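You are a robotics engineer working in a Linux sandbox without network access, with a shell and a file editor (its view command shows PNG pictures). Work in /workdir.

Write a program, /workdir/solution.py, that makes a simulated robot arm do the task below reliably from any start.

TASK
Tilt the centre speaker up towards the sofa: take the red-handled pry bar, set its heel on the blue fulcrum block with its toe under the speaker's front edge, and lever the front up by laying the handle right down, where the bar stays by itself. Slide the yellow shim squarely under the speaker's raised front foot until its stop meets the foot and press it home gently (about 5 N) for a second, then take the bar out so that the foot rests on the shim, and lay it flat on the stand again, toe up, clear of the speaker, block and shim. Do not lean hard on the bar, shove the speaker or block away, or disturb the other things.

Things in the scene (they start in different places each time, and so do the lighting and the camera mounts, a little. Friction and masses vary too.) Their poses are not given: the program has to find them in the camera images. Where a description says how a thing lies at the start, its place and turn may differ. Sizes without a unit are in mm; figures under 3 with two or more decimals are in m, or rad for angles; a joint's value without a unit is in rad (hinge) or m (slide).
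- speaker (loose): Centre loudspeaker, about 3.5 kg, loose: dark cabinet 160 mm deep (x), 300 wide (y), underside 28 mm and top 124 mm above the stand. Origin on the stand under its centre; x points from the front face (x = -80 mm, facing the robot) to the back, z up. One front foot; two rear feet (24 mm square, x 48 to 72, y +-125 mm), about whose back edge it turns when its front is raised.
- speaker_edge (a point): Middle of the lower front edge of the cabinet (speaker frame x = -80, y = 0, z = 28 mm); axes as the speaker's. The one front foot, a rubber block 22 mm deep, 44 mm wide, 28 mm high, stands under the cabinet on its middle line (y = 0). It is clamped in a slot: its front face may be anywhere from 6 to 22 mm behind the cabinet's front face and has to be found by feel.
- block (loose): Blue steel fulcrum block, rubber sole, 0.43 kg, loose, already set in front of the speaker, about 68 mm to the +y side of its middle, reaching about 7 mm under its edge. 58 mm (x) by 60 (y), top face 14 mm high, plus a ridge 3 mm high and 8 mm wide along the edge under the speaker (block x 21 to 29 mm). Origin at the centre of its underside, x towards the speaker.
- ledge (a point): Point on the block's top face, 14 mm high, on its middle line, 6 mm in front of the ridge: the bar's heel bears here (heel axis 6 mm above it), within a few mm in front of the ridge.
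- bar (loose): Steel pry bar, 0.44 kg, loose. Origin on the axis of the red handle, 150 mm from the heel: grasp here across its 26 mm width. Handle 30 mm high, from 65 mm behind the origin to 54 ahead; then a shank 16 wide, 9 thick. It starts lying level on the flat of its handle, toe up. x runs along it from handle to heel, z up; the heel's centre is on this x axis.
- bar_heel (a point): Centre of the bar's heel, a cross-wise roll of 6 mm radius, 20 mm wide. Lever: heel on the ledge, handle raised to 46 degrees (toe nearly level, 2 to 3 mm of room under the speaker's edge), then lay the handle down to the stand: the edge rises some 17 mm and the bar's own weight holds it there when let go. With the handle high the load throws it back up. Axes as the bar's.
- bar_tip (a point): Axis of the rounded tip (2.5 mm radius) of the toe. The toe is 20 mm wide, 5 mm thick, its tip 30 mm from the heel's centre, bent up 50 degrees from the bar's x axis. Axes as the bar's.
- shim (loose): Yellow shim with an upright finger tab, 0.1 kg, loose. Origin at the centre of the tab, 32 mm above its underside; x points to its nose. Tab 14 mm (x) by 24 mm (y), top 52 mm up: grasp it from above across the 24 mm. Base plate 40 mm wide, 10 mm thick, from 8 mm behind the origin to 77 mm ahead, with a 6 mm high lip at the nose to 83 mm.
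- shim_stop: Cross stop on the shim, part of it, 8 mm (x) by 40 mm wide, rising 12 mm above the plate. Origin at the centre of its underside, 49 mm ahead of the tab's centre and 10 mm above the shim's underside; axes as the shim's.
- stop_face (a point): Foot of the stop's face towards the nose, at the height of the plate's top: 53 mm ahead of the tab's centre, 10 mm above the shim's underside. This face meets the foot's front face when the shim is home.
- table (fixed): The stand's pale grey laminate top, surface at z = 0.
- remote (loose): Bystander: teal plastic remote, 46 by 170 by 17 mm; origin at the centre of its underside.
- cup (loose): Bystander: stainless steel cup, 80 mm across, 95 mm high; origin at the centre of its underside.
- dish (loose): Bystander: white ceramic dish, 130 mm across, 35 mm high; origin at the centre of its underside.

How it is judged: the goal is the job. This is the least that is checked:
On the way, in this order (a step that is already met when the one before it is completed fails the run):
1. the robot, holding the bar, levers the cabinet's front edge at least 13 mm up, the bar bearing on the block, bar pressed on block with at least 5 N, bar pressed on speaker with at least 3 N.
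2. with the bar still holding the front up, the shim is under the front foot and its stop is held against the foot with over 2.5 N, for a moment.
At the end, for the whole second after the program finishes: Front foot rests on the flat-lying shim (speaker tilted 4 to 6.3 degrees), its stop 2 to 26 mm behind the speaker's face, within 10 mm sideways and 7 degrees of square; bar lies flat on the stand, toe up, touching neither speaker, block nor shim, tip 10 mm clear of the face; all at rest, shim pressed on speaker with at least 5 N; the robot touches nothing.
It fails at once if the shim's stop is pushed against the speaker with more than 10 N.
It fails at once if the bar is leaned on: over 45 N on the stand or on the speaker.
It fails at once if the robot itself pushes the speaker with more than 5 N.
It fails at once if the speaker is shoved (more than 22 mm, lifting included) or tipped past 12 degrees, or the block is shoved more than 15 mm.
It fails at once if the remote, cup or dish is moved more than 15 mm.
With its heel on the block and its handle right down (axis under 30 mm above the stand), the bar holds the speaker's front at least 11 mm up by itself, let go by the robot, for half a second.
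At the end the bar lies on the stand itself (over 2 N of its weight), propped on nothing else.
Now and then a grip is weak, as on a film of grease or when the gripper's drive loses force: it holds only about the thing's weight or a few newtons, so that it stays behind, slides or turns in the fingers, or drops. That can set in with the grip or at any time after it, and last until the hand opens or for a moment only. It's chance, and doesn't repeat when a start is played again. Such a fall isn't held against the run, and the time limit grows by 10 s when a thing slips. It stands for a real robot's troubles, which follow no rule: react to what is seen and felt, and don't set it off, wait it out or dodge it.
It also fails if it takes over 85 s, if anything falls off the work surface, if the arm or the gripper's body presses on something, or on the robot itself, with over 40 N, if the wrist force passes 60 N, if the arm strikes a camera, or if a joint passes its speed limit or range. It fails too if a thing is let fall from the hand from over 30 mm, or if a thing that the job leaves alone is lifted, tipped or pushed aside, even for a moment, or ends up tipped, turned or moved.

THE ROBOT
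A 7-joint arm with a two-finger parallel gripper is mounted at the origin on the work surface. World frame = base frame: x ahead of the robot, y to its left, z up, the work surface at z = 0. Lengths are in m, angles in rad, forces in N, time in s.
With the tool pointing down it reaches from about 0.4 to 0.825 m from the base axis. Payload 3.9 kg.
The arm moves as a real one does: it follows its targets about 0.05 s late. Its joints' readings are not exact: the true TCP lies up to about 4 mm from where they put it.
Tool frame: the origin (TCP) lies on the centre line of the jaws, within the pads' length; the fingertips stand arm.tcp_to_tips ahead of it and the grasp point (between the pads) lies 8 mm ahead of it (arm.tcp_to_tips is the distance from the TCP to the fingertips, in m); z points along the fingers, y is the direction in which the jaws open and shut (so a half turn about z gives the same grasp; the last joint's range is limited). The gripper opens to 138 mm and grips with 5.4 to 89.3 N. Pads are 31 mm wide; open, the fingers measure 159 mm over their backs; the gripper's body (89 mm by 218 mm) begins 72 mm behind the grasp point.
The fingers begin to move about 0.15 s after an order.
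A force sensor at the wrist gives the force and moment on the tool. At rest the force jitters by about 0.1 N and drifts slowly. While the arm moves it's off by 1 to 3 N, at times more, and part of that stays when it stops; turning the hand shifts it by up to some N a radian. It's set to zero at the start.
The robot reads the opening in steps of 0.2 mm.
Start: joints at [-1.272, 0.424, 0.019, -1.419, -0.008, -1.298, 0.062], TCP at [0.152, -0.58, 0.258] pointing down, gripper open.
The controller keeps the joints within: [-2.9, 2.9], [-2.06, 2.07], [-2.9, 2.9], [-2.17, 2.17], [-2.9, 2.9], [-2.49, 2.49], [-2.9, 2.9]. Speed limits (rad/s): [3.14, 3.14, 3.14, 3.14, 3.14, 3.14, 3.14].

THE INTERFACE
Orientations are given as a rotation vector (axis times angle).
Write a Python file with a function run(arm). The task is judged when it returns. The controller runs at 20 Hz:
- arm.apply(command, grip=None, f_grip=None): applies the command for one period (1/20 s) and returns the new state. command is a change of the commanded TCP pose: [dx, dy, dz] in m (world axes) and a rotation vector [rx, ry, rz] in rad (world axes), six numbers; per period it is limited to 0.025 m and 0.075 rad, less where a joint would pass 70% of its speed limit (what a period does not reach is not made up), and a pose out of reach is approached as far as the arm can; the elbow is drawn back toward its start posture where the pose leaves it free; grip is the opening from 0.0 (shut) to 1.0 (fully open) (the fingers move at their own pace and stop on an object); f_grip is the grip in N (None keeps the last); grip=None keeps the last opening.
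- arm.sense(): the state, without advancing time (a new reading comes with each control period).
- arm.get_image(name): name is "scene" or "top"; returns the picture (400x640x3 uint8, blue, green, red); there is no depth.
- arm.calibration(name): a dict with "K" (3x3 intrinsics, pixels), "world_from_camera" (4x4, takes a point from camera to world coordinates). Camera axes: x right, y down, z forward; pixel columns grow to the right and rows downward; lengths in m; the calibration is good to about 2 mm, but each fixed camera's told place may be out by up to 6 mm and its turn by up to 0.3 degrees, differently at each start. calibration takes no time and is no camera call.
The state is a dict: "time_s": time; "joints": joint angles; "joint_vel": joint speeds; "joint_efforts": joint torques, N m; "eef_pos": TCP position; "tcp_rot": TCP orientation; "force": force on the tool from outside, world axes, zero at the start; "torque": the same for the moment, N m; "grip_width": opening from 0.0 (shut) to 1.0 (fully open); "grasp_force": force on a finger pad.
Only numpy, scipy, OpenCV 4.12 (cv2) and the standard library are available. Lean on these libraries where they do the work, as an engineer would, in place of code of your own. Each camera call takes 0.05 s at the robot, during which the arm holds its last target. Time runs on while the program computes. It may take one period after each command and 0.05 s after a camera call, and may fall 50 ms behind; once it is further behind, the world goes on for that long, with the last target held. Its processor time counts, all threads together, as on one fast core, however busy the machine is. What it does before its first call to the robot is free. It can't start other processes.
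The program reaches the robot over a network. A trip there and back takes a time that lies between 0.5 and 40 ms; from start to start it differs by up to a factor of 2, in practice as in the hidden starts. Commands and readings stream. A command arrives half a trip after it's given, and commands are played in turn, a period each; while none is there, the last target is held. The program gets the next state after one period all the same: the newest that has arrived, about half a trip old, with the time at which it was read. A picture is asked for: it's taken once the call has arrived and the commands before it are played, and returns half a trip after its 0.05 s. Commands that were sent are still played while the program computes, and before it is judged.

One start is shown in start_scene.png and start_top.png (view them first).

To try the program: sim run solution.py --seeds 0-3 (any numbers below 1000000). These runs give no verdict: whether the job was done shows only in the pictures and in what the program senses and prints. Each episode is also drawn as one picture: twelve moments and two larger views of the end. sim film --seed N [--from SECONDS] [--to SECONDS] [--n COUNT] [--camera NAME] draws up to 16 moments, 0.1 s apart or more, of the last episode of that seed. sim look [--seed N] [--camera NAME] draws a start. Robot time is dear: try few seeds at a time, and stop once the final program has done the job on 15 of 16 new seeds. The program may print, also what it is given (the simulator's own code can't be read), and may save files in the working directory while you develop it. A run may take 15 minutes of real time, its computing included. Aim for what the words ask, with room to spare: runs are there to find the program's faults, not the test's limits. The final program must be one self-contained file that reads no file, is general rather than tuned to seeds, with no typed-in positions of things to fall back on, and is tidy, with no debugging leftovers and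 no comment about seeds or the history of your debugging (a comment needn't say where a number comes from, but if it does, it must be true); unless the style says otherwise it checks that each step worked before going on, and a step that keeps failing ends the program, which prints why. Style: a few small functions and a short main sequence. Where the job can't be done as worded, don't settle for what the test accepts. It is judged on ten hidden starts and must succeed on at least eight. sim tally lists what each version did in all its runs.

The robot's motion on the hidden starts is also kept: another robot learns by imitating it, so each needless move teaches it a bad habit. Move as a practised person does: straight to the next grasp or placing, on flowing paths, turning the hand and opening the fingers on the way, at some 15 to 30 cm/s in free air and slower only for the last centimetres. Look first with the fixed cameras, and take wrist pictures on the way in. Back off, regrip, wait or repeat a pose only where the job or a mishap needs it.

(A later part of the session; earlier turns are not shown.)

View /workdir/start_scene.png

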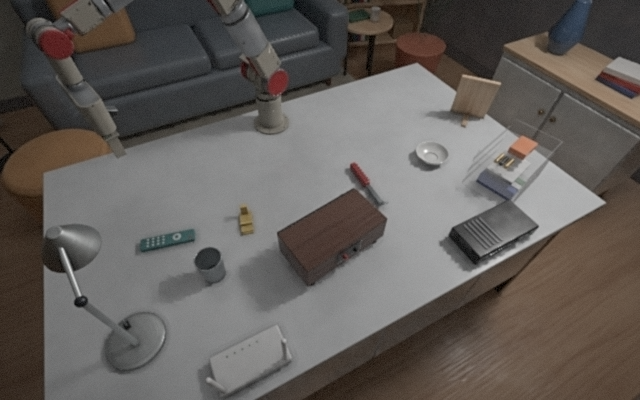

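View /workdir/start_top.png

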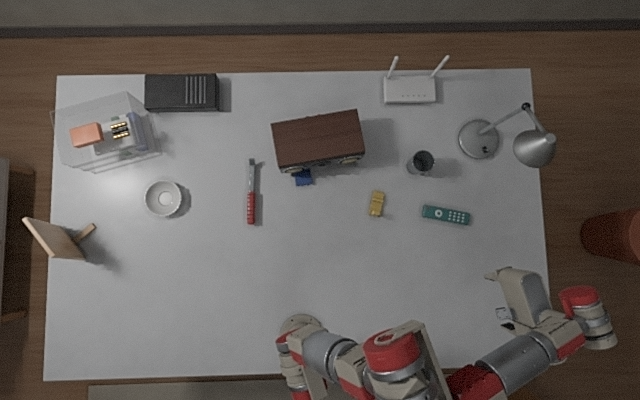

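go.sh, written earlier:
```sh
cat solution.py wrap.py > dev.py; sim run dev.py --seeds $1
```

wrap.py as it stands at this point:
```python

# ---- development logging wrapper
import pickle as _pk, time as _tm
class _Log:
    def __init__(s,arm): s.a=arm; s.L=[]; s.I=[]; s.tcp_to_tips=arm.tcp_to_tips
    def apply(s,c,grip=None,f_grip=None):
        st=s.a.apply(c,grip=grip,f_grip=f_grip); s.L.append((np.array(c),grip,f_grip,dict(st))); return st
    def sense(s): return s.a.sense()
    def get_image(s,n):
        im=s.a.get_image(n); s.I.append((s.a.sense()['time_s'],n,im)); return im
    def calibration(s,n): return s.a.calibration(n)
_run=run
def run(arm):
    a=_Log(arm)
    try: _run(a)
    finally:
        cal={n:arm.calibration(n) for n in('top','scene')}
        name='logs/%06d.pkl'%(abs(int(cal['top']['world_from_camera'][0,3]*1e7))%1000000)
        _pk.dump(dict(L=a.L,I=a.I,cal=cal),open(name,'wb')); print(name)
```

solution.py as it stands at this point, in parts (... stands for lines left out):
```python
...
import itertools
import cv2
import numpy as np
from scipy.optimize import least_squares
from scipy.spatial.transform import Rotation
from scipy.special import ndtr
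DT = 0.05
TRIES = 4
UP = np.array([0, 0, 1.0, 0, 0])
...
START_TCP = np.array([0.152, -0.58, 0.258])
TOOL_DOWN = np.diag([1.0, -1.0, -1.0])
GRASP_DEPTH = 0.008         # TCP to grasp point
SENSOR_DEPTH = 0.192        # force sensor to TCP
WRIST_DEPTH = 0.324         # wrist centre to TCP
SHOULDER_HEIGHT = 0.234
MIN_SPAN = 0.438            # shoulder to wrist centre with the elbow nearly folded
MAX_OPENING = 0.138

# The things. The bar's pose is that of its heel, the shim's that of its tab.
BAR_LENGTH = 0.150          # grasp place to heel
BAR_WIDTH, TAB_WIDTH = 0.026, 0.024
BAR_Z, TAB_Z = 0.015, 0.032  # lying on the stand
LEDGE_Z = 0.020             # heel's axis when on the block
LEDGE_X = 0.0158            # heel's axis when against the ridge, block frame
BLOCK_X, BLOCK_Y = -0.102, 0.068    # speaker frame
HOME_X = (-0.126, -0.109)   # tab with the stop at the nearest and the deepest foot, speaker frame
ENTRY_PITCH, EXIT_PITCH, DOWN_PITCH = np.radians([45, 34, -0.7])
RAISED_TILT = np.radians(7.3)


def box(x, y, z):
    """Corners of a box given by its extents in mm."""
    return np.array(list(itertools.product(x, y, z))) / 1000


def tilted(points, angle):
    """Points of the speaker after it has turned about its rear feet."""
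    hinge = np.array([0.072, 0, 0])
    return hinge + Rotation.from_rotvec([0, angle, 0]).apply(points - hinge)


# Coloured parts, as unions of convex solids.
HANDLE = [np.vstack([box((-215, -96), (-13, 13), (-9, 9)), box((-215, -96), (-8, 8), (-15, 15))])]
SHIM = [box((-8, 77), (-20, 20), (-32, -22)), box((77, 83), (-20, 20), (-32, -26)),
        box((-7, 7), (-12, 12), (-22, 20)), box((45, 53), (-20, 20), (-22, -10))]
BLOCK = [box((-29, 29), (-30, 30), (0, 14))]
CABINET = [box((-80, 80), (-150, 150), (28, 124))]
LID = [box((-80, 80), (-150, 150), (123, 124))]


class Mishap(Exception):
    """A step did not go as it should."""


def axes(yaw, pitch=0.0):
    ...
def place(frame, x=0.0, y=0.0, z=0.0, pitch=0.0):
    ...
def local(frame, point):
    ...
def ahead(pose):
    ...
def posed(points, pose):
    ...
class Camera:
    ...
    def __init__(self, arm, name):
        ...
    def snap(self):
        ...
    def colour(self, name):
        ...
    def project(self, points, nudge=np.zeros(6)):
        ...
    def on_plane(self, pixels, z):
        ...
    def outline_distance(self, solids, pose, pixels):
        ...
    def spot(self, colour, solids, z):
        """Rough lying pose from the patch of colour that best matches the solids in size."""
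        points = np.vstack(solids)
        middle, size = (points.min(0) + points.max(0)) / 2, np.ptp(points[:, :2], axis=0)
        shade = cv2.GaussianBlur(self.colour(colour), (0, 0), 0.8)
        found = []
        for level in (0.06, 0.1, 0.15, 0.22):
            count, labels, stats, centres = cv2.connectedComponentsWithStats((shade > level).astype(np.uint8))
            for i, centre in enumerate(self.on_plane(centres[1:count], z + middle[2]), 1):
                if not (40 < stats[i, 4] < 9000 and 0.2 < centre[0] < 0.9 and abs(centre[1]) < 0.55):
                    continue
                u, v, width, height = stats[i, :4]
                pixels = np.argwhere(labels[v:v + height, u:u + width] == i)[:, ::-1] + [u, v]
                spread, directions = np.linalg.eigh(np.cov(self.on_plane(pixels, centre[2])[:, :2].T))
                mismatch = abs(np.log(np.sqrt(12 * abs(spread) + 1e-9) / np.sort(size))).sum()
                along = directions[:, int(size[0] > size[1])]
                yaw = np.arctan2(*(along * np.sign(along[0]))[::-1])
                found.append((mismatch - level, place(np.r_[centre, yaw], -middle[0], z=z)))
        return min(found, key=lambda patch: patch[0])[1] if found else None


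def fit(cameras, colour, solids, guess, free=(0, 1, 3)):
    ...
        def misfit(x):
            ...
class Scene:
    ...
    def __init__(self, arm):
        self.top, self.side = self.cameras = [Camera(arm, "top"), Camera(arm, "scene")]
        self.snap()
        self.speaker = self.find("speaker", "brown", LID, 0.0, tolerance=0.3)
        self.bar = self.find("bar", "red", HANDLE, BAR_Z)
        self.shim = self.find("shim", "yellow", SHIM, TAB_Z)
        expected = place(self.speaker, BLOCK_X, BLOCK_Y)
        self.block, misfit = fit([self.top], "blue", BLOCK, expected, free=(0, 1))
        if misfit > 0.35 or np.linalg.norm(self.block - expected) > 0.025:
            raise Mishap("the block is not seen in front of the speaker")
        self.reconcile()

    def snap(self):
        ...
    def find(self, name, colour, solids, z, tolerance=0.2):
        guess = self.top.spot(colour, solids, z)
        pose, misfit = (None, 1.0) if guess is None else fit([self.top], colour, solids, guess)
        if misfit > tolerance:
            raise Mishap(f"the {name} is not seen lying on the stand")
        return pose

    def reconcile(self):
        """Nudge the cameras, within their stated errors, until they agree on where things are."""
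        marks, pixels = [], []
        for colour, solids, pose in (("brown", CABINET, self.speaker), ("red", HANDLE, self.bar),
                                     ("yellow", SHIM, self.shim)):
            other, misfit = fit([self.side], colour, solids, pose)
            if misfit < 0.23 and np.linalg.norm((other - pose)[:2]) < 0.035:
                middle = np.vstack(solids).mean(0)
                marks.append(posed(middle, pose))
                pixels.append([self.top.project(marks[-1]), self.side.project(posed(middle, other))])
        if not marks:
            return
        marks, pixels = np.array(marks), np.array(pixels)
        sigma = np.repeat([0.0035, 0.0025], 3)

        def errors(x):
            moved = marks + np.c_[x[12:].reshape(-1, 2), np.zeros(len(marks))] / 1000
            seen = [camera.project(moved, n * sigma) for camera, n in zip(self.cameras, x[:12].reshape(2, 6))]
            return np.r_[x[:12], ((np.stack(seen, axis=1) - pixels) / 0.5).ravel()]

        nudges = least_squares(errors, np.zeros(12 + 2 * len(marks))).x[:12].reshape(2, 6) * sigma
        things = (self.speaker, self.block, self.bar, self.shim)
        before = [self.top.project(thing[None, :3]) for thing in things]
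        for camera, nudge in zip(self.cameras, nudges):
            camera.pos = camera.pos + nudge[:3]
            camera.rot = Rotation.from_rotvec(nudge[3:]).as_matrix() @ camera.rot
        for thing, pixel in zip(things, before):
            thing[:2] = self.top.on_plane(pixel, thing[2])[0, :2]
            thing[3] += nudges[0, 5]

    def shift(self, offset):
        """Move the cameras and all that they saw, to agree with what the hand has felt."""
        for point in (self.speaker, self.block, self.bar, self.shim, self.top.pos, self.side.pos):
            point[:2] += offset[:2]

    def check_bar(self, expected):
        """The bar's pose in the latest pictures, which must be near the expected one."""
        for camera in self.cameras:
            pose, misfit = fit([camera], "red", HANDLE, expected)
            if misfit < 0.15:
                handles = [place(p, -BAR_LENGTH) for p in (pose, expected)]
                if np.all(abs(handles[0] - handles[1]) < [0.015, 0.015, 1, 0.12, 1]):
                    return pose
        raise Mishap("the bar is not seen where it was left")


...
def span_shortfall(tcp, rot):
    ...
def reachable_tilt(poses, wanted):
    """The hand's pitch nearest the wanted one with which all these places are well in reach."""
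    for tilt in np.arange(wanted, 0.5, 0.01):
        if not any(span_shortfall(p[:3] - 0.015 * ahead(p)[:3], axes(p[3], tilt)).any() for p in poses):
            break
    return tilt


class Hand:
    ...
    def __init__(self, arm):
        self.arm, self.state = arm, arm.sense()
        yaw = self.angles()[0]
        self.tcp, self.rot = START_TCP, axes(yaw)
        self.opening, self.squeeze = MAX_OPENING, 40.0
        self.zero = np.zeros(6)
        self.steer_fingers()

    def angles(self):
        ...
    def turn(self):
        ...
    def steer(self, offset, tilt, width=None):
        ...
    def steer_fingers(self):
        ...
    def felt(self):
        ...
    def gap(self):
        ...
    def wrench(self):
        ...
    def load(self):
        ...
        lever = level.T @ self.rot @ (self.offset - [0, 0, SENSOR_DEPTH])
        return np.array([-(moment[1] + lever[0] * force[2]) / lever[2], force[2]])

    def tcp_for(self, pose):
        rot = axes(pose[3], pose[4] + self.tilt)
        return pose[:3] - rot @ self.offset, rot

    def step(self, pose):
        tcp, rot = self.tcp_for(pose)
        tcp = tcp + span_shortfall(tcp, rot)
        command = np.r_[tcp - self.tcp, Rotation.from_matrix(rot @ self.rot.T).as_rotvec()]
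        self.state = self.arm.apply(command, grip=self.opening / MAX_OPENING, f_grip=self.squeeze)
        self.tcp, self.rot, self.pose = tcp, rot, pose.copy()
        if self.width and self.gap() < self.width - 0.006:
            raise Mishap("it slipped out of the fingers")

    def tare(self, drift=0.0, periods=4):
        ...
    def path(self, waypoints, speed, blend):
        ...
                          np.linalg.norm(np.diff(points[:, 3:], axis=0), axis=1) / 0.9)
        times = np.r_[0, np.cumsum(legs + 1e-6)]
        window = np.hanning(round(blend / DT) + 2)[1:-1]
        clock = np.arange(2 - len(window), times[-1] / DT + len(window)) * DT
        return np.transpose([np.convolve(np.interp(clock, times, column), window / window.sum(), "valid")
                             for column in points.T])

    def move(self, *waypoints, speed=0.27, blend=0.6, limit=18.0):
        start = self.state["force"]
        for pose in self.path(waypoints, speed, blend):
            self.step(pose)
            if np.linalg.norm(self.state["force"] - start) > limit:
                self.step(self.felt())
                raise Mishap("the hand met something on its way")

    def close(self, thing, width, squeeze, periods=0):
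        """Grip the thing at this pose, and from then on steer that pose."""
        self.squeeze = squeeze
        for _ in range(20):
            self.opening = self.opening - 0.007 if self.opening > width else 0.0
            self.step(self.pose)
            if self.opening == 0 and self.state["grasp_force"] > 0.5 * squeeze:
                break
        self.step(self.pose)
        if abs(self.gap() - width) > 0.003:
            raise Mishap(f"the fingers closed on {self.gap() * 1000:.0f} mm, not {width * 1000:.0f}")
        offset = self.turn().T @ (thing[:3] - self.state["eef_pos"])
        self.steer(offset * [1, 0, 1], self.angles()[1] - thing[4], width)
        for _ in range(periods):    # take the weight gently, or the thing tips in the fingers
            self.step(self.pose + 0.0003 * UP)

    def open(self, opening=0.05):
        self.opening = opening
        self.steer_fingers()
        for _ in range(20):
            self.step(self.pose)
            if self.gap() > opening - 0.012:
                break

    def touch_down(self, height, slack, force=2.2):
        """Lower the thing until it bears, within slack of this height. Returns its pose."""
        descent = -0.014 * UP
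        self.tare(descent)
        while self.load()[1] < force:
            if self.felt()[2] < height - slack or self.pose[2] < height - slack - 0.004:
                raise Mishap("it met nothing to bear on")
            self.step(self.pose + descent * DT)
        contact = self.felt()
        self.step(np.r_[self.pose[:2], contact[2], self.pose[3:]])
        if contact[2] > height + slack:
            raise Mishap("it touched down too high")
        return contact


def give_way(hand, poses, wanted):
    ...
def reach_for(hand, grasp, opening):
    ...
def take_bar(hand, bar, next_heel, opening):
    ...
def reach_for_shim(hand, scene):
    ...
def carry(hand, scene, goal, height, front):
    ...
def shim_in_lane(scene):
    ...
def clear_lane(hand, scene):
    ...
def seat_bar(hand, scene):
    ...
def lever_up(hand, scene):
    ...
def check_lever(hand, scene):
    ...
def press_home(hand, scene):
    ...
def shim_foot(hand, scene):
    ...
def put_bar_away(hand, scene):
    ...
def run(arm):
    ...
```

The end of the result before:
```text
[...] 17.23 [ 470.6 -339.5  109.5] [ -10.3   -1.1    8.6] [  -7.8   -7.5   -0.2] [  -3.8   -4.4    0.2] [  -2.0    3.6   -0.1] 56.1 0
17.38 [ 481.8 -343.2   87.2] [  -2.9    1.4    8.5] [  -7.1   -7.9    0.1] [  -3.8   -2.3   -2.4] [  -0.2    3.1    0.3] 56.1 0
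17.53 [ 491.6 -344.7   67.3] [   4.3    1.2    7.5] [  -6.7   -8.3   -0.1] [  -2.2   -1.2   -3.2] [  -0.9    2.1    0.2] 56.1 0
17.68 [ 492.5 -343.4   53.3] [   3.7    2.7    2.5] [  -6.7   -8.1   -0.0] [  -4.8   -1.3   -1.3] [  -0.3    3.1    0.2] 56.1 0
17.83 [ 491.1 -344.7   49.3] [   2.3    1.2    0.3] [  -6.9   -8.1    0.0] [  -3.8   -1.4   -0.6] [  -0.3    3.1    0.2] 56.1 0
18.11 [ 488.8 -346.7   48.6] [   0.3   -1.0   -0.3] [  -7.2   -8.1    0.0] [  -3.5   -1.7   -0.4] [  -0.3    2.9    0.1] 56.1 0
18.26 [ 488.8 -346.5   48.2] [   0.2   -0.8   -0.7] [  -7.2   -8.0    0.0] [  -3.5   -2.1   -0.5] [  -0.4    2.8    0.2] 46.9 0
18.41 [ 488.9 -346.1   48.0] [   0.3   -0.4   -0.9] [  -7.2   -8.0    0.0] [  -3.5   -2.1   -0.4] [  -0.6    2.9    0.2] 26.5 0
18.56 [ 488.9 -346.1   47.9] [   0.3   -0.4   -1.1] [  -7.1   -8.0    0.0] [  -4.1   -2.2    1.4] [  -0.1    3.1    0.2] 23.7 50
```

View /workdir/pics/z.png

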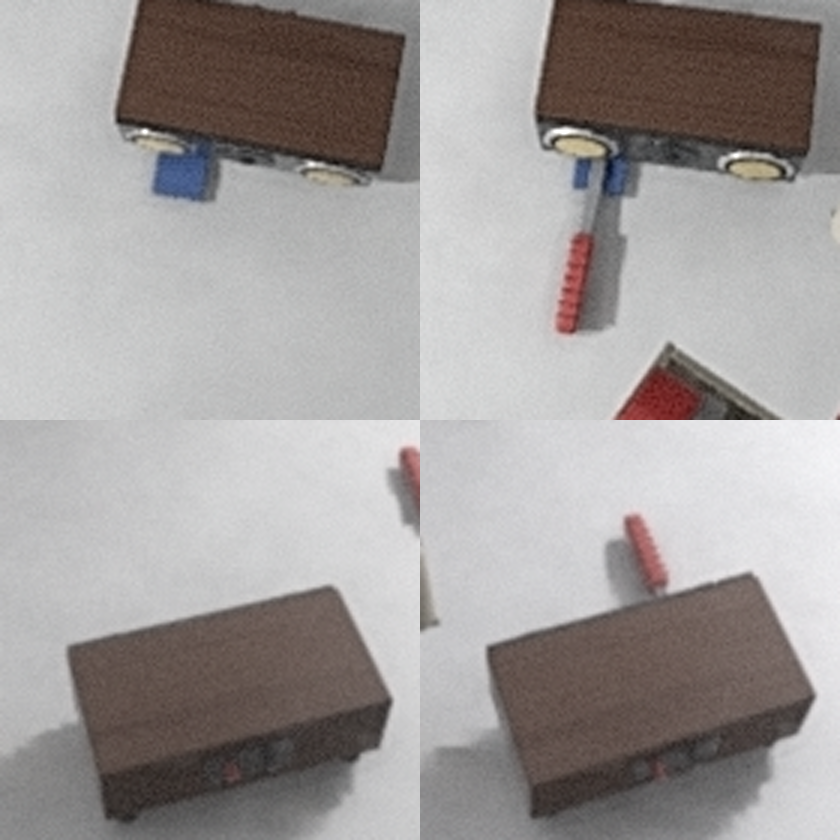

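```bash
cd /workdir; python3 - <<'E'
s=open('solution.py').read()
def rep(a,b):
    global s
    assert s.count(a)==1,a
    s=s.replace(a,b)
def between(a,b,new):
    global s
    i=s.index(a); j=s.index(b,i) if b else len(s)
    s=s[:i]+new+s[j:]

between("BLOCK_X, BLOCK_Y","def box(",'''TOE_LENGTH, TOE_BEND = 0.030, np.radians(50)
ENTRY_PITCH, EXIT_PITCH, DOWN_PITCH = np.radians([45, 34, -1.3])
# The speaker's pose is that of the middle of its hinge, the back edge of its rear feet.
FACE_X = -0.152
BLOCK_X, BLOCK_Y = -0.174, 0.068
HOME_X = (-0.198, -0.181)   # the tab, with the stop at the nearest and at the deepest foot
RAISED_PITCH = np.radians(7.3)


''')
between("def tilted(","# Coloured","")
rep("box((-80, 80), (-150, 150), (28, 124))","box((-152, 8), (-150, 150), (28, 124))")
rep("box((-80, 80), (-150, 150), (123, 124))","box((-152, 8), (-150, 150), (123, 124))")
between("def fit(","    def reconcile",'''def fit(views, colour, guess, free=(0, 1, 3), speaker=None):
    """Fit silhouettes to a colour in each (camera, solids) view, except where the speaker hides them.

    Returns the pose and the misfit, which is below GOOD_FIT for a thing in plain sight.
    """
    pose, free = guess.copy(), list(free)
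    shades = [camera.colour(colour) for camera, _ in views]
    for _ in range(2):
        patches = []
        for (camera, solids), shade in zip(views, shades):
            corners = camera.project(posed(np.vstack(solids), pose)).astype(int)
            low, high = np.maximum(corners.min(0) - 6, 0), np.minimum(corners.max(0) + 7, shade.shape[::-1])
            pixels = np.indices(np.maximum(high - low, 0)).reshape(2, -1).T + low
            distance = camera.outline_distance(solids, pose, pixels)
            near = abs(distance) < 5
            if speaker is not None:
                near &= camera.outline_distance(CABINET, speaker, pixels) > 3
            pixels, distance = pixels[near], distance[near]
            values = shade[pixels[:, 1], pixels[:, 0]]
            if min((distance > 2).sum(), (distance < -1).sum()) < 30:
                return pose, 1.0
            outside, inside = np.median(values[distance > 2]), np.percentile(values[distance < -1], 60)
            if inside - outside < 0.05:
                return pose, 1.0
            patches.append((camera, solids, pixels, np.clip((values - outside) / (inside - outside), 0, 1)))

        def misfit(x):
            pose[free] = x[:-1]
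            return np.concatenate([ndtr(x[-1] - camera.outline_distance(solids, pose, pixels)) - cover
                                   for camera, solids, pixels, cover in patches])

        scale = np.r_[np.array([0.003, 0.003, 0.003, 0.03, 0.03])[free], 1]
        result = least_squares(misfit, np.r_[pose[free], 0], x_scale=scale, loss="soft_l1",
                               f_scale=0.2, xtol=1e-4, ftol=1e-3, max_nfev=15)
        pose[free], swell = result.x[:-1], result.x[-1]
    return pose, np.sqrt(np.mean(result.fun ** 2)) + max(0, abs(swell) - 1.3)


def best(fits):
    return min(fits, key=lambda result: result[1], default=(None, 1.0))


class Scene:
    """Where the speaker, block, bar and shim are believed to be."""

    def __init__(self, arm):
        self.top, self.side = self.cameras = [Camera(arm, "top"), Camera(arm, "scene")]
        self.snap()
        self.speaker = self.find("speaker", "brown", LID, 0.0)
        self.bar = self.find("bar", "red", HANDLE, BAR_Z)
        self.shim = self.find("shim", "yellow", SHIM, TAB_Z)
        expected = place(self.speaker, BLOCK_X, BLOCK_Y)
        self.block, misfit = fit([(self.top, BLOCK)], "blue", expected, free=(0, 1))
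        if misfit > 2 * GOOD_FIT or np.linalg.norm(self.block - expected) > 0.025:
            raise Mishap("the block is not seen in front of the speaker")
        self.reconcile()

    def snap(self):
        for camera in self.cameras:
            camera.snap()

    def find(self, name, colour, solids, z):
        pose, misfit = best(fit([(self.top, solids)], colour, guess)
                            for guess in self.top.spot(colour, solids, z))
        if misfit > 2 * GOOD_FIT:
            raise Mishap(f"the {name} is not seen on the stand")
        return pose

''')
rep("return min(found, key=lambda patch: patch[0])[1] if found else None","return [pose for _, pose in sorted(found, key=lambda patch: patch[0])[:1]]")
rep('"""Rough lying pose from the patch','"""Rough lying pose (a list of one, or none) from the patch')
rep("fit([self.side], colour, solids, pose)","fit([(self.side, solids)], colour, pose)")
rep("if misfit < 0.23 and","if misfit < 1.5 * GOOD_FIT and")
rep("TRIES = 4\n","TRIES = 4\nGOOD_FIT = 0.16\n")
between("    def check_bar","# -----",'''    def see_bar(self):
        """The bar's pose: lying flat, or propped with its toe under the speaker. None if in doubt."""
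        guesses = [self.bar] + [pose for camera in self.cameras for pose in camera.spot("red", HANDLE, BAR_Z)]
        pose, misfit = best(fit([(camera, HANDLE)], "red", place(guess, z=BAR_Z))
                            for camera in self.cameras for guess in guesses)
        if misfit < GOOD_FIT and not self.by_block(pose, 0.08):
            return pose
        views = [(camera, HANDLE) for camera in self.cameras]
        propped = place(self.block, 0.01, z=LEDGE_Z, pitch=0.7)
        pose, misfit = best([fit(views, "red", pose), fit(views, "red", propped, free=(0, 1, 3, 4))])
        if pose[4] < 0.1 and self.by_block(pose, 0.0):
            pose[2], pose[4] = LEDGE_Z, DOWN_PITCH
        return pose if misfit < GOOD_FIT else None

    def see_shim(self):
        """The pose of the shim, standing on its plate. None if in doubt."""
        pose, misfit = best(fit([(camera, SHIM)], "yellow", guess, speaker=self.speaker) for camera in self.cameras
                            for guess in [place(self.shim, z=TAB_Z)] + camera.spot("yellow", SHIM, TAB_Z))
        return pose if misfit < GOOD_FIT else None

    def see_speaker(self):
        """The speaker's pose near where it was, with its front raised or not. None if in doubt."""
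        pose, misfit = fit([(self.top, LID), (self.side, CABINET)], "brown",
                           np.r_[self.speaker[:4], RAISED_PITCH], free=(0, 1, 3, 4))
        print("DBG spk", local(self.speaker, pose), np.degrees(pose - self.speaker)[3], np.degrees(pose[4]), misfit)
        return pose if misfit < 2 * GOOD_FIT else None

    def by_block(self, pose, margin):
        return np.all(abs(local(self.block, pose)) < 0.03 + margin)


''')
rep("p[:3] - 0.015 * ahead(p)[:3]","p[:3] - 0.008 * ahead(p)[:3]")
rep('''        self.zero = np.zeros(6)
''','''        self.zero = np.zeros(6)
        self.gripped_at, self.slack_periods = None, 0
''')
rep('''    def step(self, pose):
''','''    def step(self, pose, wary=True):
        """Command a pose for one period. A wary step reports a grip that is losing its force."""
''')
between("        if self.width and self.gap()","    def tare",'''        slack = self.width and self.state["grasp_force"] < 0.82 * self.squeeze
        self.slack_periods = self.slack_periods + 1 if slack else 0
        if self.width and not self.holding():
            raise Mishap("it slipped out of the fingers")
        if wary and self.slack_periods >= 2:
            raise Mishap("the grip lost its force")

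    def holding(self):
        return bool(self.width) and self.gap() > self.width - 0.006

''')
rep("limit=18.0):","wary=True):")
rep('''            self.step(pose)
            if np.linalg.norm(self.state["force"] - start) > limit:
                self.step(self.felt())''','''            self.step(pose, wary)
            if np.linalg.norm(self.state["force"] - start) > 18:
                self.step(self.felt(), wary)''')
rep("def close(self, thing, width, squeeze, periods=0):","def close(self, thing, width, squeeze):")
rep('''self.state["grasp_force"] > 0.5 * squeeze:
                break
        self.step(self.pose)
''','''self.state["grasp_force"] > 3:
                break
        self.step(self.pose)
''')
between("        for _ in range(periods):    # take","    def open(",'''        self.gripped_at = self.felt()

''')
between("    def touch_down",None,'''    def touch_down(self, height, slack, speed):
        """Lower the thing until it bears, within slack of this height. Returns its pose then."""
        self.tare(-speed * UP)
        while self.load()[1] < 2.2:
            if self.felt()[2] < height - slack or self.pose[2] < height - slack - 0.004:
                raise Mishap("it met nothing to bear on")
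            self.step(self.pose - speed * DT * UP)
        contact = self.felt()
        self.step(np.r_[self.pose[:2], contact[2], self.pose[3:]])
        print("DBG h", contact[2] - height, self.tilt)
        if contact[2] > height + slack:
            raise Mishap("it touched down too high")
        return contact

    def slide(self, frame, height, first, last):
        """Skim ahead just above a surface until a stop is felt, between x = first and last in the frame."""
        line, speed, pushes, up = self.pose.copy(), 0.0, 0, self.load()[1]
        for _ in range(200):
            x = local(frame, self.felt())[0]
            back, bearing = self.load()
            up += 0.6 * (max(bearing, 0) - up)
            pushes = pushes + 1 if back > (1.3 if x > first - 0.008 else 3.5) + 0.6 * up else 0
            if pushes == 2 or x > last + 0.008:
                break
            if up < 2.5 or speed:
                speed = min(speed + 0.006, np.clip(2.5 * (first - x), 0.01, 0.045))
            line += speed * DT * ahead(line)
            line[2] = height + 0.0005 + min(0.0004 * up, 0.003)
            self.step(line)
        print("DBG slide", x - first, self.state["time_s"])
        if not first - 0.008 < x < last + 0.008:
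            raise Mishap("it caught too soon" if x < first else "it met no stop")
        return x

    def lever(self, poses, least, most):
        """Follow the poses, giving way to keep the backward and upward force within these bounds."""
        give, excess, slipped = np.zeros(2), np.zeros(2), False
        for pose in poses:
            force = (self.wrench() - self.zero)[:3] @ axes(pose[3])
            if np.linalg.norm(force) > 35:
                raise Mishap("the bar is jammed")
            force = np.array([-force[0], force[2]])
            excess += 0.5 * (force - np.clip(force, least, most) - excess)
            give = np.clip(give + 0.001 * DT * excess, -0.012, 0.012)
            back, up = give + 0.0002 * excess
            self.step(pose - back * ahead(pose) + up * UP, wary=False)
            slipped |= self.slack_periods > 5 or give[1] < -0.009
        print("DBG give", give, force)
        return not slipped


# ------------------------------------------------------------------ the job

def reach_for(hand, grasp, opening):
    """Go over whatever stands about and come down on the grasp along the fingers."""
    here = hand.pose
    above = grasp + np.r_[axes(*grasp[3:])[:, 2] * 0.075, 0, 0]
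    distance = np.linalg.norm((grasp - here)[:3])
    if distance < 0.02:
        return hand.move(grasp, blend=0.2)
    if here[2] < above[2] - 0.02:
        route = [np.r_[here[:3] + hand.rot[:, 2] * (above[2] - here[2] - 0.01), here[3:]]]
    elif distance > 0.3:
        bearings = np.linspace(np.arctan2(here[1], here[0]), np.arctan2(above[1], above[0]), 8)
        radii = np.linspace(np.hypot(*here[:2]), np.hypot(*above[:2]), 8)
        arc = np.linspace(here, above + 0.04 * UP, 8)
        arc[:, :2] = np.c_[radii * np.cos(bearings), radii * np.sin(bearings)]
        route = list(arc[1:-1])
    else:
        route = []
    hand.opening = opening
    hand.move(*route, above, grasp, speed=[0.29] * (len(route) + 1) + [0.18], blend=0.7)


def take_bar(hand, bar, next_heel, opening):
    """Grip the handle, with the hand tilted enough to reach the bar's next lying place too."""
    grasp = np.r_[posed(np.array([-BAR_LENGTH, 0, 0.005]), bar), bar[3:]]
    tilt = reachable_tilt([grasp, place(next_heel, -BAR_LENGTH, z=0.02)], 0.0)
    reach_for(hand, grasp + [0, 0, 0.008 * np.sin(tilt), 0, tilt], opening)
    hand.zero = hand.wrench()
    hand.close(bar, BAR_WIDTH, 70.0)


def reach_for_shim(hand, scene):
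    """Bring the open fingers round the tab, leaning back so that the hand will clear the speaker."""
    grasp = place(scene.shim, -0.005, z=0.041)
    grasp[4] = reachable_tilt([grasp, place(scene.speaker, FACE_X - 0.11, z=0.041)], -0.14)
    if np.linalg.norm((grasp - hand.pose)[:3]) > 0.012:
        reach_for(hand, grasp, 0.056)


def carry(hand, scene, goal, height, berth):
    """Carry the held thing to the goal at this height, passing the speaker's face at this distance."""
    start, front = hand.pose, FACE_X - berth
    (x, y), (goal_x, goal_y) = local(scene.speaker, start), local(scene.speaker, goal)
    route = [np.r_[start[:2], height, start[3], start[4] + 0.2 * (goal[4] - start[4])]]
    if x > front:
        route.append(place(scene.speaker, front, y, height, 0.4 * goal[4]))
    route.append(place(scene.speaker, min(goal_x, front), goal_y, height, goal[4]))
    hand.move(*route, goal, speed=[0.25] * len(route) + [0.13])


def clear_lane(hand, scene):
    """If the shim lies where the bar's handle has to come down, move it across to the other side."""
    x, y = local(scene.block, posed(np.vstack(SHIM), scene.shim)).T
    if x.max() < -0.225 or y.min() > 0.045 or y.max() < -0.045:
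        return
    bar_side = max(local(scene.speaker, place(scene.bar, end))[1] for end in (0.02, -0.215))
    side = np.clip(bar_side + 0.09, -0.15, -0.03) if bar_side < 0 else -0.15
    reach_for_shim(hand, scene)
    hand.close(scene.shim, TAB_WIDTH, 50.0)
    carry(hand, scene, place(scene.speaker, FACE_X - 0.12, side, TAB_Z + 0.008), TAB_Z + 0.035, 0.12)
    scene.shim = place(hand.touch_down(TAB_Z, 0.005, 0.012), z=TAB_Z)
    hand.open()


def lowering(hand, floor):
    """Poses that turn the bar about its heel until the hand has come down to the floor height."""
    pose, rate = hand.pose.copy(), 0.0
    while hand.state["eef_pos"][2] > floor and pose[4] > -0.11:
        rate = min(rate + 0.07, 0.42, 0.08 + 14 * (hand.state["eef_pos"][2] - floor))
        pose[4] -= rate * DT
        yield pose


def lever_up(hand, scene):
    """Seat the bar, lever the speaker's front up and leave the bar holding it."""
    take_bar(hand, scene.bar, place(scene.block, LEDGE_X), 0.066)
    floor = hand.tcp_for(place(hand.pose, z=BAR_Z + 0.0025))[0][2]
    hover = place(scene.block, -0.02, z=LEDGE_Z + 0.014, pitch=ENTRY_PITCH)
    if scene.by_block(scene.bar, 0.0):
        hand.lever(hand.path([np.r_[hand.pose[:4], ENTRY_PITCH]], 0.08, 0.4), [-8, -1], [8, 2])
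        hand.move(hover - 0.012 * UP - 0.006 * ahead(hover), hover, speed=0.06, blend=0.3)
    else:
        bar_y, shim_y = (local(scene.block, thing)[1] for thing in (scene.bar, scene.shim))
        over_shim = min(bar_y, 0) - 0.05 < shim_y < max(bar_y, 0) + 0.05
        carry(hand, scene, hover, 0.09 if over_shim else 0.05, 0.075)
    # The heel's height on the block, and its place at the ridge, are known better than the cameras tell.
    contact = hand.touch_down(LEDGE_Z, 0.011, 0.015)
    hand.steer(hand.offset + hand.rot[2] * (LEDGE_Z - contact[2]), hand.tilt, hand.width)
    ridge = hand.slide(scene.block, LEDGE_Z, LEDGE_X - 0.005, LEDGE_X + 0.008)
    scene.shift((ridge - LEDGE_X - 0.001) * ahead(scene.block))
    hand.step(np.r_[hand.felt()[:2], LEDGE_Z, hand.pose[3:]])
    firm = hand.lever(lowering(hand, floor), [2, 4], [9, 7])
    scene.bar = place(hand.felt(), z=LEDGE_Z, pitch=DOWN_PITCH)
    hand.open()
    if not firm:
        raise Mishap("the handle slid in the fingers")
    reach_for_shim(hand, scene)
    check_lever(hand, scene)


def check_lever(hand, scene):
    """See that the front stays up, and where the toe has dragged the speaker.

    The handle lies where the hand left it, so it also shows the cameras' sideways error.
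    """
    scene.snap()
    bar, misfit = best(fit([(camera, HANDLE)], "red", scene.bar) for camera in scene.cameras)
    along, across = local(place(scene.bar, -BAR_LENGTH), place(bar, -BAR_LENGTH))
    print("DBG handle", along, across, misfit)
    speaker = scene.see_speaker()
    if misfit > GOOD_FIT or max(abs(along), abs(across)) > 0.018:
        raise Mishap("the bar is not seen where it was left")
    if speaker is None or speaker[4] < RAISED_PITCH / 2:
        raise Mishap("the speaker's front is not seen raised")
    scene.speaker = fit([(scene.top, LID)], "brown", np.r_[speaker[:4], RAISED_PITCH])[0]
    print("DBG top-joint", local(speaker, scene.speaker), np.degrees(scene.speaker - speaker)[3])
    left_at = scene.bar.copy()
    scene.shift(-across * axes(left_at[3])[:, 1])
    scene.bar = left_at


def press_home(hand, scene, met):
    """Press the shim's stop against the foot, met at this x, with 5 N for a second."""
    line, pressed = hand.pose.copy(), 0.0
    for _ in range(80):
        force = hand.load()[0]
        pressed += DT * (force > 4.0)
        if pressed > 1.05:
            return
        if local(scene.speaker, hand.felt())[0] > met + 0.005:
            break
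        lead = (hand.felt() - line) @ ahead(line) + 0.0003 * (5.0 - force)
        hand.step(line + lead * ahead(line))
    raise Mishap("the shim gave way in the fingers")


def shim_foot(hand, scene):
    """Slide the shim under the raised foot and press it home."""
    reach_for_shim(hand, scene)
    hand.close(scene.shim, TAB_WIDTH, 50.0)
    x, y = local(scene.speaker, scene.shim)
    if abs(y) < 0.025 and x > FACE_X - 0.11:
        height = hand.felt()[2]
        hand.move(place(scene.speaker, min(x - 0.004, HOME_X[0] - 0.006), z=height + 0.001), speed=0.04, blend=0.3)
        hand.tare()
    else:
        carry(hand, scene, place(scene.speaker, FACE_X - 0.092, z=TAB_Z + 0.008),
              TAB_Z + (0.06 if y > 0.03 else 0.03), 0.11)
        height = hand.touch_down(TAB_Z, 0.005, 0.011)[2]
    met = hand.slide(scene.speaker, height, HOME_X[0] - 0.002, HOME_X[1])
    press_home(hand, scene, met)
    scene.shim = place(hand.felt(), z=TAB_Z)
    hand.open(0.046)


def raising(hand):
    """Poses that raise the handle and draw the heel back, so that the toe does not shove the speaker on."""
    start = hand.pose.copy()
    for pose in hand.path([np.r_[start[:4], EXIT_PITCH]], 0.06, 0.5):
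        toe_travel = TOE_LENGTH * (np.cos(TOE_BEND - pose[4]) - np.cos(TOE_BEND - start[4]))
        pose = pose - (toe_travel + min(toe_travel, 0.002)) * ahead(pose)
        yield pose + np.clip((pose - hand.felt()) @ ahead(pose), -0.004, 0) * ahead(pose)


def laid_clear(scene):
    """Does the bar lie well clear of the speaker, block and shim?"""
    outline = np.array([place(scene.bar, x) for x in np.linspace(-0.215, 0.008, 20)])
    return (local(scene.speaker, place(scene.bar, 0.022))[0] < FACE_X - 0.025
            and not any(scene.by_block(point, 0.014) for point in outline)
            and np.linalg.norm(local(scene.shim, outline), axis=1).min() > 0.045)


def put_bar_away(hand, scene):
    """Let the foot down on the shim, draw the bar out and lay it behind the block."""
    if laid_clear(scene):
        return
    rest = place(scene.block, -0.064, z=BAR_Z)
    take_bar(hand, scene.bar, rest, 0.05)
    hand.lever(raising(hand), [-14, -1], [3, 2])
    x, y = local(scene.block, hand.felt())
    hand.move(place(scene.block, x - 0.005, y, LEDGE_Z + 0.004, EXIT_PITCH),
              place(scene.block, min(x - 0.01, -0.03), y, LEDGE_Z + 0.007, EXIT_PITCH - 0.05),
              rest + 0.009 * UP, speed=0.14, blend=0.4, wary=False)
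    hand.touch_down(BAR_Z, 0.007, 0.015)
    hand.open()
    scene.bar = rest
    look_for(hand, scene, "bar")
    print("DBG rest", local(rest, scene.bar), scene.bar[3:] - rest[3:])
    if not laid_clear(scene):
        raise Mishap("the bar does not lie clear")


# ------------------------------------------------------------------ mishaps

def look_for(hand, scene, name):
    """Lift the hand clear and find the bar or shim; if it is hidden, swing the arm aside."""
    hand.move(np.r_[hand.pose[:3] + hand.rot[:, 2] * max(0.03, 0.14 - hand.pose[2]), hand.pose[3:]])
    bearing = np.arctan2(hand.pose[1], hand.pose[0])
    bearing += 0.7 if bearing < -0.1 else -0.7
    for aside in (False, True):
        if aside:
            hand.move(np.array([0.45 * np.cos(bearing), 0.45 * np.sin(bearing), 0.18, hand.pose[3], 0]))
        scene.snap()
        pose = scene.see_bar() if name == "bar" else scene.see_shim()
        print("DBG look", name, aside, pose)
        if pose is not None:
            return setattr(scene, name, pose)
    raise Mishap(f"the {name} is not seen lying as it should")


def set_down(hand, scene, name):
    """Put the held thing down with a light grip, so that it can settle. True if back where it was taken."""
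    felt = hand.felt()
    back = np.linalg.norm(hand.tcp - hand.tcp_for(hand.gripped_at)[0]) < 0.045
    x, y = local(scene.block, felt)
    if back:
        route = [hand.gripped_at]
    elif name == "shim":
        if abs(y) < 0.045:
            felt = place(scene.speaker, FACE_X - 0.11, z=felt[2])
        route = [felt, place(felt, z=TAB_Z + 0.001)]
    elif abs(y) < 0.06:
        rest = place(scene.block, min(x, -0.058), y, BAR_Z + 0.003)
        route = [np.r_[rest[:2] + 0.02 * ahead(rest)[:2], felt[2] + 0.003, felt[3:]], rest]
    else:
        route = [place(felt, z=BAR_Z + 0.003)]
    hand.squeeze = 12.0
    try:
        hand.move(*route, speed=0.15, blend=0.4, wary=False)
    except Mishap:
        return False
    return back


def recover(hand, scene, name):
    """Let go of the bar or shim safely and learn where it is."""
    if hand.holding() and set_down(hand, scene, name):
        setattr(scene, name, hand.gripped_at)
        hand.open()
    else:
        hand.open(0.066)
        look_for(hand, scene, name)


def attempt(step, name, hand, scene):
    """Do a step that handles the named thing, trying again after a mishap."""
    for tries_left in reversed(range(TRIES)):
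        try:
            return step(hand, scene)
        except Mishap as why:
            print(f"{step.__name__} at {hand.state['time_s']:.1f} s: {why}")
            recover(hand, scene, name)
            if not tries_left:
                raise Mishap(f"{step.__name__} failed {TRIES} times") from why


def run(arm):
    try:
        scene, hand = Scene(arm), Hand(arm)
        attempt(clear_lane, "shim", hand, scene)
        attempt(lever_up, "bar", hand, scene)
        attempt(shim_foot, "shim", hand, scene)
        attempt(put_bar_away, "bar", hand, scene)
        print("Done: the foot rests on the shim and the bar is laid down.")
    except Mishap as why:
        print("Stopped:", why)
''')
open('solution.py','w').write(s)
E
cat > wrap.py <<'E'

# ---- development logging wrapper
import pickle as _pk
np.set_printoptions(precision=4,suppress=True,linewidth=200)
class _Log:
    def __init__(s,arm): s.a=arm; s.L=[]; s.I=[]; s.tcp_to_tips=arm.tcp_to_tips
    def apply(s,c,grip=None,f_grip=None):
        st=s.a.apply(c,grip=grip,f_grip=f_grip); s.L.append((np.array(c),grip,f_grip,dict(st))); return st
    def sense(s): return s.a.sense()
    def get_image(s,n):
        im=s.a.get_image(n); s.I.append((s.a.sense()['time_s'],n,im)); return im
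    def calibration(s,n): return s.a.calibration(n)
_run=run; _G={}
_att=attempt
def attempt(step,name,hand,scene):
    _G.update(hand=hand,scene=scene); return _att(step,name,hand,scene)
def _audit():
    hand,scene=_G['hand'],_G['scene']
    if hand.holding(): return
    hand.move(hand.pose+.04*UP,np.array([.33,-.36,.22,-.3,0])); scene.snap()
    old=scene.speaker
    sp,m=fit([(scene.top,LID)],'brown',np.r_[old[:4],np.radians(4.9)])
    sh,m2=fit([(scene.top,SHIM)],'yellow',place(scene.shim,z=TAB_Z),speaker=sp)
    j=scene.see_speaker()
    print('AUDIT speaker moved',local(old,sp)*1000,'%.1f deg'%np.degrees(sp-old)[3],'| stop behind face %.1f side %.1f yaw %.1f'%(*((local(sp,place(sh,.053))-[FACE_X,0])*1000),np.degrees(sh-sp)[3]),'felt',(local(sp,place(scene.shim,.053))-[FACE_X,0])*1000,'%.2f %.2f'%(m,m2))
def run(arm):
    a=_Log(arm)
    try: _run(a); print('T',arm.sense()['time_s']); _audit()
    finally:
        cal={n:arm.calibration(n) for n in('top','scene')}
        name='logs/%06d.pkl'%(abs(int(cal['top']['world_from_camera'][0,3]*1e7))%1000000)
        _pk.dump(dict(L=a.L,I=a.I,cal=cal),open(name,'wb')); print(name)
E
sh go.sh 0-1
```

```text
seed 0: ran (38.65 s, 0.59 s of it while the program computed)
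  peaks (forces smoothed over 0.04 s; joint_speed as a share of its limit): {'wrist_N': 11.38, 'joint_speed': 0.37}
  printed:
    DBG h -0.0012022316165594508 0.0031902306979381123
    DBG slide 0.0062892246250178495 12.1333
    DBG give [0.0001 0.0042] [9.1944 8.7226]
    DBG handle 0.001670408090796812 0.002532738269496049 0.07305136261832754
    DBG spk [-0.0082  0.0042] 2.793524004344534 6.7160179305290555 0.15622402167959495
    DBG top-joint [-0.0016 -0.0005] -0.12797875300758715
    DBG h 0.00041763856738306904 -0.12906534018502036
    DBG slide 0.015593913068767229 25.075
    DBG give [0.     0.0011] [-2.6818  1.8415]
    DBG h 0.0007258750369966253 0.22934004073072786
    DBG look bar False None
    DBG look bar True [ 0.51    0.0253  0.015  -0.1995  0.    ]
    DBG rest [ 0.0027 -0.0004] [-0.0039  0.    ]
    Done: the foot rests on the shim and the bar is laid down.
    T 35.9083
    DBG spk [0.0019 0.0004] -0.14031039185296768 4.290646516403932 0.1396850984442651
    AUDIT speaker moved [0.212  0.0155] -0.2 deg | stop behind face 24.2 side -3.2 yaw -2.2 felt [20.4769 -0.8231] 0.14 0.10
    logs/550186.pkl
seed 1: ran (36.6 s, 0.71 s of it while the program computed)
  peaks (forces smoothed over 0.04 s; joint_speed as a share of its limit): {'wrist_N': 10.67, 'joint_speed': 0.4}
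  printed:
    DBG h 4.181796794542128e-05 -0.00021950480634846947
    DBG slide 0.006032131544488749 9.9667
    DBG give [-0.0001  0.0023] [6.2915 7.8961]
    DBG handle -0.00014649330028445866 0.007584270711449758 0.07445355099770162
    DBG spk [-0.0116  0.0044] 2.8769506867299475 8.45160095374751 0.21765723591386144
    DBG top-joint [ 0.0024 -0.0003] -0.641639540213781
    DBG h 0.00010859820929094016 -0.1400569220810508
    DBG slide 0.007352472500614576 22.2
    DBG give [0.     0.0005] [-2.3836  0.4809]
    DBG h 0.0008161615106151154 0.1391032012146914
    DBG look bar False None
    DBG look bar True [0.5067 0.1787 0.015  0.1736 0.    ]
    DBG rest [ 0.0011 -0.0007] [0.0016 0.    ]
    Done: the foot rests on the shim and the bar is laid down.
    T 33.425
    DBG spk [-0.0008 -0.0006] -0.003638547229833797 5.34863310196076 0.2196909181735807
    AUDIT speaker moved [-0.1898 -0.6056] -0.3 deg | stop behind face 16.1 side -5.6 yaw -4.6 felt [12.5845 -0.6217] 0.24 0.10
    logs/375126.pkl
seed 0 drawn, picture: /workdir/pics/film_41_0.png
seed 1 drawn, picture: /workdir/pics/film_41_1.png
2 run
```

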